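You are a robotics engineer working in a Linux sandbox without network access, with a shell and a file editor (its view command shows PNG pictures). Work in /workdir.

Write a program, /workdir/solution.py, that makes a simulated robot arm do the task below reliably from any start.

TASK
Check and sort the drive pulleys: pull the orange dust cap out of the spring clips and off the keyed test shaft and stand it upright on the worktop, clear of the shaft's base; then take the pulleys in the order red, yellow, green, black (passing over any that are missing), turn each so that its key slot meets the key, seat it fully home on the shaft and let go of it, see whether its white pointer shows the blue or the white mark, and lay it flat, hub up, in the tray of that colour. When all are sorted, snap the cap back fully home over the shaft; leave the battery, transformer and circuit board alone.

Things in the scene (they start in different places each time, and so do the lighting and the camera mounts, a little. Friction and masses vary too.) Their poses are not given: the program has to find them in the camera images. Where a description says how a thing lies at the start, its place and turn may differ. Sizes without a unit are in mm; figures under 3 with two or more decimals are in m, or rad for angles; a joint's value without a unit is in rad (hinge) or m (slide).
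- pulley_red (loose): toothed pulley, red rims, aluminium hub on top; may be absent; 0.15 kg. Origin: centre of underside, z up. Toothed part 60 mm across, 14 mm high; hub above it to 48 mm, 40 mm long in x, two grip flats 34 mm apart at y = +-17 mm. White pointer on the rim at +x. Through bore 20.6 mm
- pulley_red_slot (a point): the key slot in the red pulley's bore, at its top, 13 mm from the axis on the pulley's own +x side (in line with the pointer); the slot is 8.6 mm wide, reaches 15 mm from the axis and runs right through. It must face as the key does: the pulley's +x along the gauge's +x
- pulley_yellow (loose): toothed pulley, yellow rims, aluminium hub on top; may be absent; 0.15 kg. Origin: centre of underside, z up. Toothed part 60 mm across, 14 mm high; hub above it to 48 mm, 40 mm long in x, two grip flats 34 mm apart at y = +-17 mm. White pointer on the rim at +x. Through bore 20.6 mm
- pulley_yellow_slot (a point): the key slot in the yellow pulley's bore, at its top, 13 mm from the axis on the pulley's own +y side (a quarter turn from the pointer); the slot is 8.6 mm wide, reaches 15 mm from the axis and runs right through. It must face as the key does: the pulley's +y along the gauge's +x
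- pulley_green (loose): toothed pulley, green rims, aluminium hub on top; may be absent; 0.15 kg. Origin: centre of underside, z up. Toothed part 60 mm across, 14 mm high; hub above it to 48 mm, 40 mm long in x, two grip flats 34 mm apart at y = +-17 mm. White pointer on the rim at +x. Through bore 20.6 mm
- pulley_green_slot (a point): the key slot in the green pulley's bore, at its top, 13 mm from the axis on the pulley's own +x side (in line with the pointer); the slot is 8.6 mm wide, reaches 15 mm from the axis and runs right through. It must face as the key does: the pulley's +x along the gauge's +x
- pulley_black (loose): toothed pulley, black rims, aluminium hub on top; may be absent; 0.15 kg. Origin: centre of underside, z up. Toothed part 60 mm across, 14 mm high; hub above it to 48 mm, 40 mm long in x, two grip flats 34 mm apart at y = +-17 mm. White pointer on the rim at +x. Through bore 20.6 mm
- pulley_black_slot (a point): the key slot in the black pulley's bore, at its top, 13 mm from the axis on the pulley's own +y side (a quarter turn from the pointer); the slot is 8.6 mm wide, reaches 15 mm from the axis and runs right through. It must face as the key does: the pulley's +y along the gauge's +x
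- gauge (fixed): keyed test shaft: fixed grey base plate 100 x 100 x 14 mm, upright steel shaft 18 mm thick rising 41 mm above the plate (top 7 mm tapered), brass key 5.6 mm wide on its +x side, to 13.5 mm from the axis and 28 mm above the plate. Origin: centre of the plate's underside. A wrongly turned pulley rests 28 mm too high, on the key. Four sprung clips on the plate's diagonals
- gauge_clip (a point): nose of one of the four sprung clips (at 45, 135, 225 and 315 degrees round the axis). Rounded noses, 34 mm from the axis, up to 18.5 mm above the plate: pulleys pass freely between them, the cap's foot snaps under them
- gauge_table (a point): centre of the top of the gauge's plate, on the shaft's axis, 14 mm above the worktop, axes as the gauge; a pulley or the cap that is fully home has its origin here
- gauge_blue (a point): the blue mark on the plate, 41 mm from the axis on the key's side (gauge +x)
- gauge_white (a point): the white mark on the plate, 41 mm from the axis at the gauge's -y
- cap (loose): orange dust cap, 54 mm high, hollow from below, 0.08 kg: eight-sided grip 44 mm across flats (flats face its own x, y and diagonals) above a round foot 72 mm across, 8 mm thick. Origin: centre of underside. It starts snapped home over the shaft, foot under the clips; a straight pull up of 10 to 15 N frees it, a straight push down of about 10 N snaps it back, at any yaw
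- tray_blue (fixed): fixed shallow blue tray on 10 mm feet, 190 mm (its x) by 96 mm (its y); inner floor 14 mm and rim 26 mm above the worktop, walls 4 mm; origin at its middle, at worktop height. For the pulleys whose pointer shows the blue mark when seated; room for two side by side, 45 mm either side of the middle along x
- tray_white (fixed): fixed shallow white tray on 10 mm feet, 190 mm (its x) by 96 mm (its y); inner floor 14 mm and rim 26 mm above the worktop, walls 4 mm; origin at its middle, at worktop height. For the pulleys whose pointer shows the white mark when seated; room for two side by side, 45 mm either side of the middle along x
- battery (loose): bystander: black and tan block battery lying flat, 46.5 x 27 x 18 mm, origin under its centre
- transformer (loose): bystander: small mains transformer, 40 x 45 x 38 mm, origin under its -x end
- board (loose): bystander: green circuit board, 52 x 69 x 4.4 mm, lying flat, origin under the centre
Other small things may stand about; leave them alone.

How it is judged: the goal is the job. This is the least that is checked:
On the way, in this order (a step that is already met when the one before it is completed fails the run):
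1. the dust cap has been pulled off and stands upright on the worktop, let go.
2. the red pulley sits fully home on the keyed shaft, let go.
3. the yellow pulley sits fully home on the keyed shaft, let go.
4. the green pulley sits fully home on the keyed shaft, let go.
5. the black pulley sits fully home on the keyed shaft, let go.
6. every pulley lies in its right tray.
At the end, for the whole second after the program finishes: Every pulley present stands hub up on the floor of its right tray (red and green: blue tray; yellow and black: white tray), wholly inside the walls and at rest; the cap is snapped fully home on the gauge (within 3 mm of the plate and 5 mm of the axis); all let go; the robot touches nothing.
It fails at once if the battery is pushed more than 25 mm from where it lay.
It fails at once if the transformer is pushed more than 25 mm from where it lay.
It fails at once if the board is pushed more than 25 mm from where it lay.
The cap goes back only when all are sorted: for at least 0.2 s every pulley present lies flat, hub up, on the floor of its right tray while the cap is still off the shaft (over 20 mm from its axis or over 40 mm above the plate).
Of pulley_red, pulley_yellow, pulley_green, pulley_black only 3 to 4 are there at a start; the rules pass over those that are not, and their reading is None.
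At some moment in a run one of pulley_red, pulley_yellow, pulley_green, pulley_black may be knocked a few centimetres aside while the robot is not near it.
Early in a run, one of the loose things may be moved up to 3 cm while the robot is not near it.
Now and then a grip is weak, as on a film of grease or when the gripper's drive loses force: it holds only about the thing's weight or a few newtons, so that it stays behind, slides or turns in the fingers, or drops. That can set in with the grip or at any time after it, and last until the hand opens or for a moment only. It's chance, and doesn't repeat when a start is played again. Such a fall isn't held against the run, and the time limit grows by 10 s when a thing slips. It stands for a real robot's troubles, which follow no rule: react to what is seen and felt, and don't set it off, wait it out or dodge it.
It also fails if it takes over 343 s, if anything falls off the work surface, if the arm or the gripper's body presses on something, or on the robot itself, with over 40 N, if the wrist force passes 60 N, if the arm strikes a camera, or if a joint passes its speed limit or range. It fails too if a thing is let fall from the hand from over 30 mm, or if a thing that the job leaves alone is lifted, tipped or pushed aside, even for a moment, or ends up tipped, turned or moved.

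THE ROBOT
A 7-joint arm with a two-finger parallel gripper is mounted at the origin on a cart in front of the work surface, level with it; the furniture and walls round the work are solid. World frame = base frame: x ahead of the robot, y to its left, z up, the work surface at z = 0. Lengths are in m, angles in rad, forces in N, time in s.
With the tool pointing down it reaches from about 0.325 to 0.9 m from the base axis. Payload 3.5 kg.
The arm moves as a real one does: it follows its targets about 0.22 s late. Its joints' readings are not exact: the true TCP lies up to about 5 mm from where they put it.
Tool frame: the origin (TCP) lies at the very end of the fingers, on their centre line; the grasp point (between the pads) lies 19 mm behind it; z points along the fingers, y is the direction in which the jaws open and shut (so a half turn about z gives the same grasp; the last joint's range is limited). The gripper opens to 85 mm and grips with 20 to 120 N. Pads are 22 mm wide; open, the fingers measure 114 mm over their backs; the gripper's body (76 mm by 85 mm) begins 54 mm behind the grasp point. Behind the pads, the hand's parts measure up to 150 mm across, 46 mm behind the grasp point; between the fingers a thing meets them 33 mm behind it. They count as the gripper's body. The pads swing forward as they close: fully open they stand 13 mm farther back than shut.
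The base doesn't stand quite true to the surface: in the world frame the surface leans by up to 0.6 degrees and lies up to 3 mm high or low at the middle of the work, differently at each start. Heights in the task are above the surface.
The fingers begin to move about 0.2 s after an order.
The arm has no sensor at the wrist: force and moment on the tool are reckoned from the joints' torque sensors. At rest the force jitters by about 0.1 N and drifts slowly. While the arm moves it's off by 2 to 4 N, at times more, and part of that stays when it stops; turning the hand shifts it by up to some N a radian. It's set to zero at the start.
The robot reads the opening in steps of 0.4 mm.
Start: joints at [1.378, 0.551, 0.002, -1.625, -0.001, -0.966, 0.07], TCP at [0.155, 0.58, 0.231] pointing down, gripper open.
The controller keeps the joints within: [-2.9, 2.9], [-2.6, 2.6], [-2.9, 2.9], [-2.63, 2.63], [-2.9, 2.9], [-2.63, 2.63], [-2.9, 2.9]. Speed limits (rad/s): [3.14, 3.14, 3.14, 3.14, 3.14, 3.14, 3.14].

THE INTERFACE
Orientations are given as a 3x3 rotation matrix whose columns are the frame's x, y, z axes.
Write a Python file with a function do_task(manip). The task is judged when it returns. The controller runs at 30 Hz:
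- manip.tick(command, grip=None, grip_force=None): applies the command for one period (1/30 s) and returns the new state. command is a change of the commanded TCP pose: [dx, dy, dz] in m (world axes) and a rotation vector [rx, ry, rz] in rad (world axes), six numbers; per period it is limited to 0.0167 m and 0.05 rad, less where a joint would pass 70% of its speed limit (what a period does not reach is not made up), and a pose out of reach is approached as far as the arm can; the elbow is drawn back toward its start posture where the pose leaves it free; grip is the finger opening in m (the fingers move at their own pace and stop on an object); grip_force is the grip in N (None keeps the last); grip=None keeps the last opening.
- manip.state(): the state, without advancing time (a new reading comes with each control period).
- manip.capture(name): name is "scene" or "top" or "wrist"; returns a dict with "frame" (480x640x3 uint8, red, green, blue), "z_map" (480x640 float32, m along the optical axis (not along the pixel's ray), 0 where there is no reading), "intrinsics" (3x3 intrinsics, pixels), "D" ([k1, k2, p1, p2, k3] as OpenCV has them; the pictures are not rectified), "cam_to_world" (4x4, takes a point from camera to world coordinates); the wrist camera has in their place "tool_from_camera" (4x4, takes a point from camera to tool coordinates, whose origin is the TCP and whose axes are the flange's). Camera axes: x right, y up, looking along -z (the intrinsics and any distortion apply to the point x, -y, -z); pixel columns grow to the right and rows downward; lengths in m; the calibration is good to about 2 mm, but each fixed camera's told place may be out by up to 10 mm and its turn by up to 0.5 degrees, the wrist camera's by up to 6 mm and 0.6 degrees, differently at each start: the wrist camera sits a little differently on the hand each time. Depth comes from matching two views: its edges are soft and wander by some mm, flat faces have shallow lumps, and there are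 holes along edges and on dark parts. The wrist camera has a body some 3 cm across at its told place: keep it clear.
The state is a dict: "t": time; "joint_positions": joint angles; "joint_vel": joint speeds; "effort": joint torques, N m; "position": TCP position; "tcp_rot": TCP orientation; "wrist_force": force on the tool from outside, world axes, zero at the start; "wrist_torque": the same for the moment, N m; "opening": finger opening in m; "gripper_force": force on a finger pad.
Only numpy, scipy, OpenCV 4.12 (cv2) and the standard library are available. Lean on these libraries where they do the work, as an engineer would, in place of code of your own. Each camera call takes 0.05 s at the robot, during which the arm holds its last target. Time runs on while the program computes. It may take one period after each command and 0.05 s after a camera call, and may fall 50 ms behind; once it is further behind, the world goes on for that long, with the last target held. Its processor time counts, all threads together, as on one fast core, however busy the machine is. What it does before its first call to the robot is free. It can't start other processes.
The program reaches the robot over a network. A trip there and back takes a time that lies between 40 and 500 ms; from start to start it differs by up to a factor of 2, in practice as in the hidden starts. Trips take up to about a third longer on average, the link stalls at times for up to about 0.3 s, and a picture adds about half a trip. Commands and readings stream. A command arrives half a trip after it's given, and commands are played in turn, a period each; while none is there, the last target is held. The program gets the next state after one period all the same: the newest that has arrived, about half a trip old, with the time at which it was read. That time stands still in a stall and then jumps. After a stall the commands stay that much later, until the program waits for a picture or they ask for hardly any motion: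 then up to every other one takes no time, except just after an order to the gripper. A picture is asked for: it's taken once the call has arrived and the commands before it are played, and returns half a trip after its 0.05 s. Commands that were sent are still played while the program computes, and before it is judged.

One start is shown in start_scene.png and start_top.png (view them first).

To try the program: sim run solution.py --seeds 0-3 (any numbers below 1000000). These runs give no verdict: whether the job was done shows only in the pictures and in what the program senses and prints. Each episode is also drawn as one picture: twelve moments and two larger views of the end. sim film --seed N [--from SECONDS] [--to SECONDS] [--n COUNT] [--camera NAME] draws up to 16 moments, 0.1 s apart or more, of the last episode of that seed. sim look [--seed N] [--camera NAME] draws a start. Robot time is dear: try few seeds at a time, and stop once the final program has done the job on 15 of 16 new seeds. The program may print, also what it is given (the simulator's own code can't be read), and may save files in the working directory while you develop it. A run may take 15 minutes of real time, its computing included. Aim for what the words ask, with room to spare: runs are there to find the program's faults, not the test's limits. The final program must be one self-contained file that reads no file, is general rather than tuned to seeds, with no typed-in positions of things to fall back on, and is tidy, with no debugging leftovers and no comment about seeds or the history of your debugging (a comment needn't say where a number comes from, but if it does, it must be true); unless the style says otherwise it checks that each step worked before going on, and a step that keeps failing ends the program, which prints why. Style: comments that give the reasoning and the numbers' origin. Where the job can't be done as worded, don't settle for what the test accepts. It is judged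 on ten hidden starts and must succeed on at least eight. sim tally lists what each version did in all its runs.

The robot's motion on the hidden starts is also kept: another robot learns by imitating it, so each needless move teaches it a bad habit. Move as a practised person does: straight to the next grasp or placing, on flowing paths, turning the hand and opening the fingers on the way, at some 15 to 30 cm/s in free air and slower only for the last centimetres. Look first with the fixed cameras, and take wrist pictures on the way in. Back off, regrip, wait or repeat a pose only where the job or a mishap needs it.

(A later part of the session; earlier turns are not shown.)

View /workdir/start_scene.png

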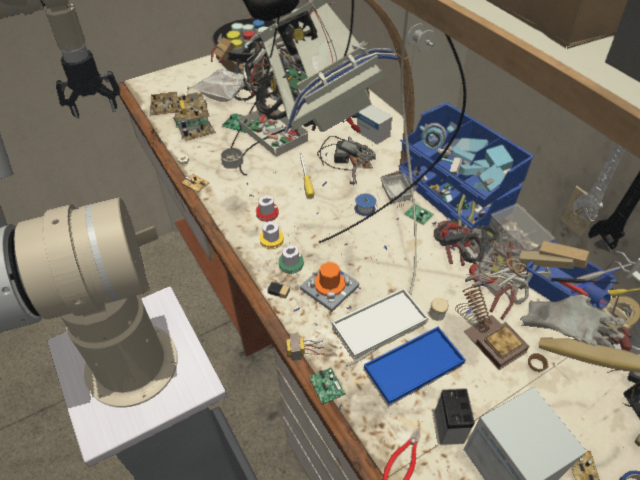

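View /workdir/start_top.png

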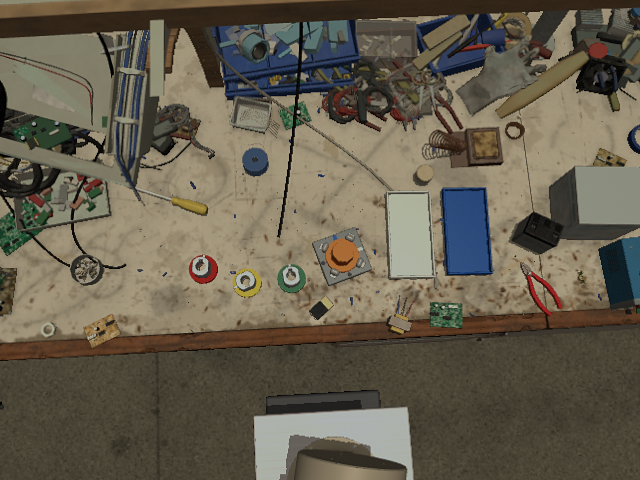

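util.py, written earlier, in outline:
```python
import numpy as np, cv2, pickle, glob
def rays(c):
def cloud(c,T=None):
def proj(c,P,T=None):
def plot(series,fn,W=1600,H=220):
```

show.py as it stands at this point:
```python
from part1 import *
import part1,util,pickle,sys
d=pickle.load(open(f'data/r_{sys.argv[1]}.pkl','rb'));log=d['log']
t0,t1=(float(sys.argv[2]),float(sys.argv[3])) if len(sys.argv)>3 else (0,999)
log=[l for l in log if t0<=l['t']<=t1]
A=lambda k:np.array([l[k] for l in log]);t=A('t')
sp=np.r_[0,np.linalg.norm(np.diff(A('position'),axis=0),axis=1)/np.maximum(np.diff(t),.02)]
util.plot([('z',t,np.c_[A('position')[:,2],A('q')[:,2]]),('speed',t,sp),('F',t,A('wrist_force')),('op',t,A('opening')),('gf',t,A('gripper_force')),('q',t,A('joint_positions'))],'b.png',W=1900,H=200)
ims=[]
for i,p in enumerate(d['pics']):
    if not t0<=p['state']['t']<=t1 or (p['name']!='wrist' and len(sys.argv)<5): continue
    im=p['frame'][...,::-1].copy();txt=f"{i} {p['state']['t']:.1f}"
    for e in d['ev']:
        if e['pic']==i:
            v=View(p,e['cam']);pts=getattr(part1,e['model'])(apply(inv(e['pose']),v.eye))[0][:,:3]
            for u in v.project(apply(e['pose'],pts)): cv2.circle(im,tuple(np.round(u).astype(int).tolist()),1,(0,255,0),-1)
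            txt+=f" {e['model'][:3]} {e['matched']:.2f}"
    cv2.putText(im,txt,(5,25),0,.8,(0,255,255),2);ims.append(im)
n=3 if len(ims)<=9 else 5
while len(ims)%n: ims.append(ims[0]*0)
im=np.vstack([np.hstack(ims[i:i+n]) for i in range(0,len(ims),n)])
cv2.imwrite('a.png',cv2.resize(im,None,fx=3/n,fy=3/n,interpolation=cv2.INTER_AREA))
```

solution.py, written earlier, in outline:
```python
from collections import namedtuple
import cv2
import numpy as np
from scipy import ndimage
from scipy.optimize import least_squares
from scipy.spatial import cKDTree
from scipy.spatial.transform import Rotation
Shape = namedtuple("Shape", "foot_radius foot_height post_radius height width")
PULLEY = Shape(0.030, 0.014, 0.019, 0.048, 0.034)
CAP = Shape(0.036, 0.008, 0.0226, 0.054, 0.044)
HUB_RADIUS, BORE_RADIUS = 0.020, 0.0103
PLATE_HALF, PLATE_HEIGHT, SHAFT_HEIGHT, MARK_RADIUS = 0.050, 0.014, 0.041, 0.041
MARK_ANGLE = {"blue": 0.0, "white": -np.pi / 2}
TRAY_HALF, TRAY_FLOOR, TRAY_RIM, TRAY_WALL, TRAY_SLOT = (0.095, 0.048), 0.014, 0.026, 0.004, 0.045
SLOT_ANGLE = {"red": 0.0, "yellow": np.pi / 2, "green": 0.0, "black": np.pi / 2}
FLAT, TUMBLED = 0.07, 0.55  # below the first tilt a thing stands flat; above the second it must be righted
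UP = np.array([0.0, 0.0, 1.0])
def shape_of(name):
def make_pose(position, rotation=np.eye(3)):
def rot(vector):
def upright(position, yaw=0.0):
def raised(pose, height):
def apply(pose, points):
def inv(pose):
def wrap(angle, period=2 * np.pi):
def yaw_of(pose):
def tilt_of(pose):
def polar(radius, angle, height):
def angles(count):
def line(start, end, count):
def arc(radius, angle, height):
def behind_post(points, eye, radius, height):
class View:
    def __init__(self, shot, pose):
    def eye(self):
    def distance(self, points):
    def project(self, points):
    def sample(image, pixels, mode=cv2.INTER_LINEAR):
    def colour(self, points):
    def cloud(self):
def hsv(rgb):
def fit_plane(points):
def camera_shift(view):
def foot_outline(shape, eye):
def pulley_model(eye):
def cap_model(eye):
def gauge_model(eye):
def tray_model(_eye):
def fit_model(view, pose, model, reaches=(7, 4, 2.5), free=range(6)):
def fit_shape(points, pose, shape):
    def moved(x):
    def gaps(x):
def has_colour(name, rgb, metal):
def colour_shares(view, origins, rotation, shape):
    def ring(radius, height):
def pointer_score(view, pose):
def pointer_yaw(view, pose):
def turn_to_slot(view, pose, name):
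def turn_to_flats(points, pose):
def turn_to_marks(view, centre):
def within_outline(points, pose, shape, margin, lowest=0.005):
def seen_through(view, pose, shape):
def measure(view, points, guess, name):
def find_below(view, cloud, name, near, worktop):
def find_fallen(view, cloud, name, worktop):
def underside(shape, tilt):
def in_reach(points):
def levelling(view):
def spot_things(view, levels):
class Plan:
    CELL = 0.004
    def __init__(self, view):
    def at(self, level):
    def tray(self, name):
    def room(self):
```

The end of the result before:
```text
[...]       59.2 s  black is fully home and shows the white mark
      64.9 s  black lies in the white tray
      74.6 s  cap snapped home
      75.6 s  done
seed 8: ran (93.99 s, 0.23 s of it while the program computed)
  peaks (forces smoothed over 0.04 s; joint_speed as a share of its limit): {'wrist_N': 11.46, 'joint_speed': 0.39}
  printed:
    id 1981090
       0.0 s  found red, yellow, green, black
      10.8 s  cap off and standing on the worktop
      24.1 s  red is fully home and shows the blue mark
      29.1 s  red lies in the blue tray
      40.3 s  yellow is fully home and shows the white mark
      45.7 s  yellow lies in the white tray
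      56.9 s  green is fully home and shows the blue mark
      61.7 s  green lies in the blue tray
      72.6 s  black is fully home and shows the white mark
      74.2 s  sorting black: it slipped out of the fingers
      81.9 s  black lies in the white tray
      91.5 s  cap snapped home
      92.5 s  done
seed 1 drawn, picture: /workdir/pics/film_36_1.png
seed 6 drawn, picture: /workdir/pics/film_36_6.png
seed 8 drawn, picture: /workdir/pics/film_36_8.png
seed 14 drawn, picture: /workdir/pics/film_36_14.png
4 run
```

```bash
cd /workdir; cat > stats.py <<'E'
from solution import *
import util,sys,pickle
for k in sys.argv[1:]:
    d=pickle.load(open(f'data/r_{k}.pkl','rb'));ev=d['ev'];o=[];mm={}
    for i in sorted({e['pic'] for e in ev}):
        E={e['model']:e for e in ev if e['pic']==i}
        for m,e in E.items(): mm.setdefault(m,[]).append(e['matched'])
        if 'gauge_model' in E and len(E)>1:
            x=inv(E['gauge_model']['pose'])@[e for m,e in E.items() if m!='gauge_model'][0]['pose']
            if x[2,3]<.02: o.append('%s(%.1f %.1f %.1f %.1f)'%('cap' if 'cap_model' in E else '',*(x[:3,3]*1e3),np.degrees(wrap(yaw_of(x),np.pi/2)) if 'cap_model' not in E else 0))
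    q=np.array([l['joint_positions'] for l in d['log']])
    print(k,d['n'],*o,{m[:3]:round(float(min(v)),2) for m,v in mm.items()})
    print('    trays',[tuple(((inv(d['trays']['blue' if n in('red','green') else 'white'])@p)[:3,3]*1e3).round().astype(int).tolist()) for n,p in d['where'].items() if n!='cap'],'q3',abs(q[:,2]).max().round(2),'q6',q[:,5].max().round(2),'q7',abs(q[:,6]).max().round(2))
E
python3 stats.py 2269945 1875705 2103711 1981090; python3 show.py 1875705; cp a.png a0.png; cp b.png b0.png; python3 show.py 2269945 40 58
```

View /workdir/a0.png

View /workdir/b0.png

View /workdir/a.png

```text
2269945 40 cap(-0.2 0.2 0.0 0.0) (-0.4 0.4 -0.1 0.4) (-0.8 -0.0 0.0 -0.2) (-0.8 0.5 -0.2 0.6) (-0.0 -0.1 -0.1 -0.5) cap(-0.6 0.1 0.2 0.0) {'cap': 0.87, 'gau': 0.88, 'pul': 0.88}
    trays [(-38, 0, 15), (-38, 0, 15), (45, 0, 14), (45, 0, 14)] q3 0.38 q6 -0.28 q7 2.02
1875705 40 cap(-0.1 0.2 0.1 0.0) (-0.6 0.0 0.2 -0.2) (-0.9 0.9 0.1 -0.8) (0.1 0.5 0.1 0.2) (0.0 -0.2 0.1 0.3) cap(-0.2 -0.1 0.0 0.0) {'cap': 0.88, 'gau': 0.68, 'pul': 0.89}
    trays [(38, 0, 15), (-45, 0, 16), (45, 1, 16), (-37, 0, 16)] q3 0.47 q6 -0.23 q7 2.69
2103711 32 cap(-0.2 0.2 0.0 0.0) (-0.5 -0.8 0.1 0.2) (-0.2 0.1 0.2 1.5) (-0.8 -0.4 0.0 -1.2) cap(-0.4 -0.3 0.0 0.0) {'cap': 0.83, 'gau': 0.86, 'pul': 0.88}
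    trays [(-37, 0, 14), (47, 9, 14), (-45, 0, 14)] q3 0.45 q6 -0.09 q7 2.7
1981090 38 cap(-0.3 0.3 0.0 0.0) (-0.1 -0.2 -0.0 0.4) (-0.2 -0.0 0.2 -0.0) (-0.6 -0.2 -0.0 0.5) (-0.4 0.2 0.0 0.4) cap(0.2 0.5 0.0 0.0) {'cap': 0.81, 'gau': 0.86, 'pul': 0.88}
    trays [(45, 0, 14), (-45, 0, 14), (38, 0, 14), (-38, 0, 14)] q3 0.55 q6 -0.27 q7 2.36
```

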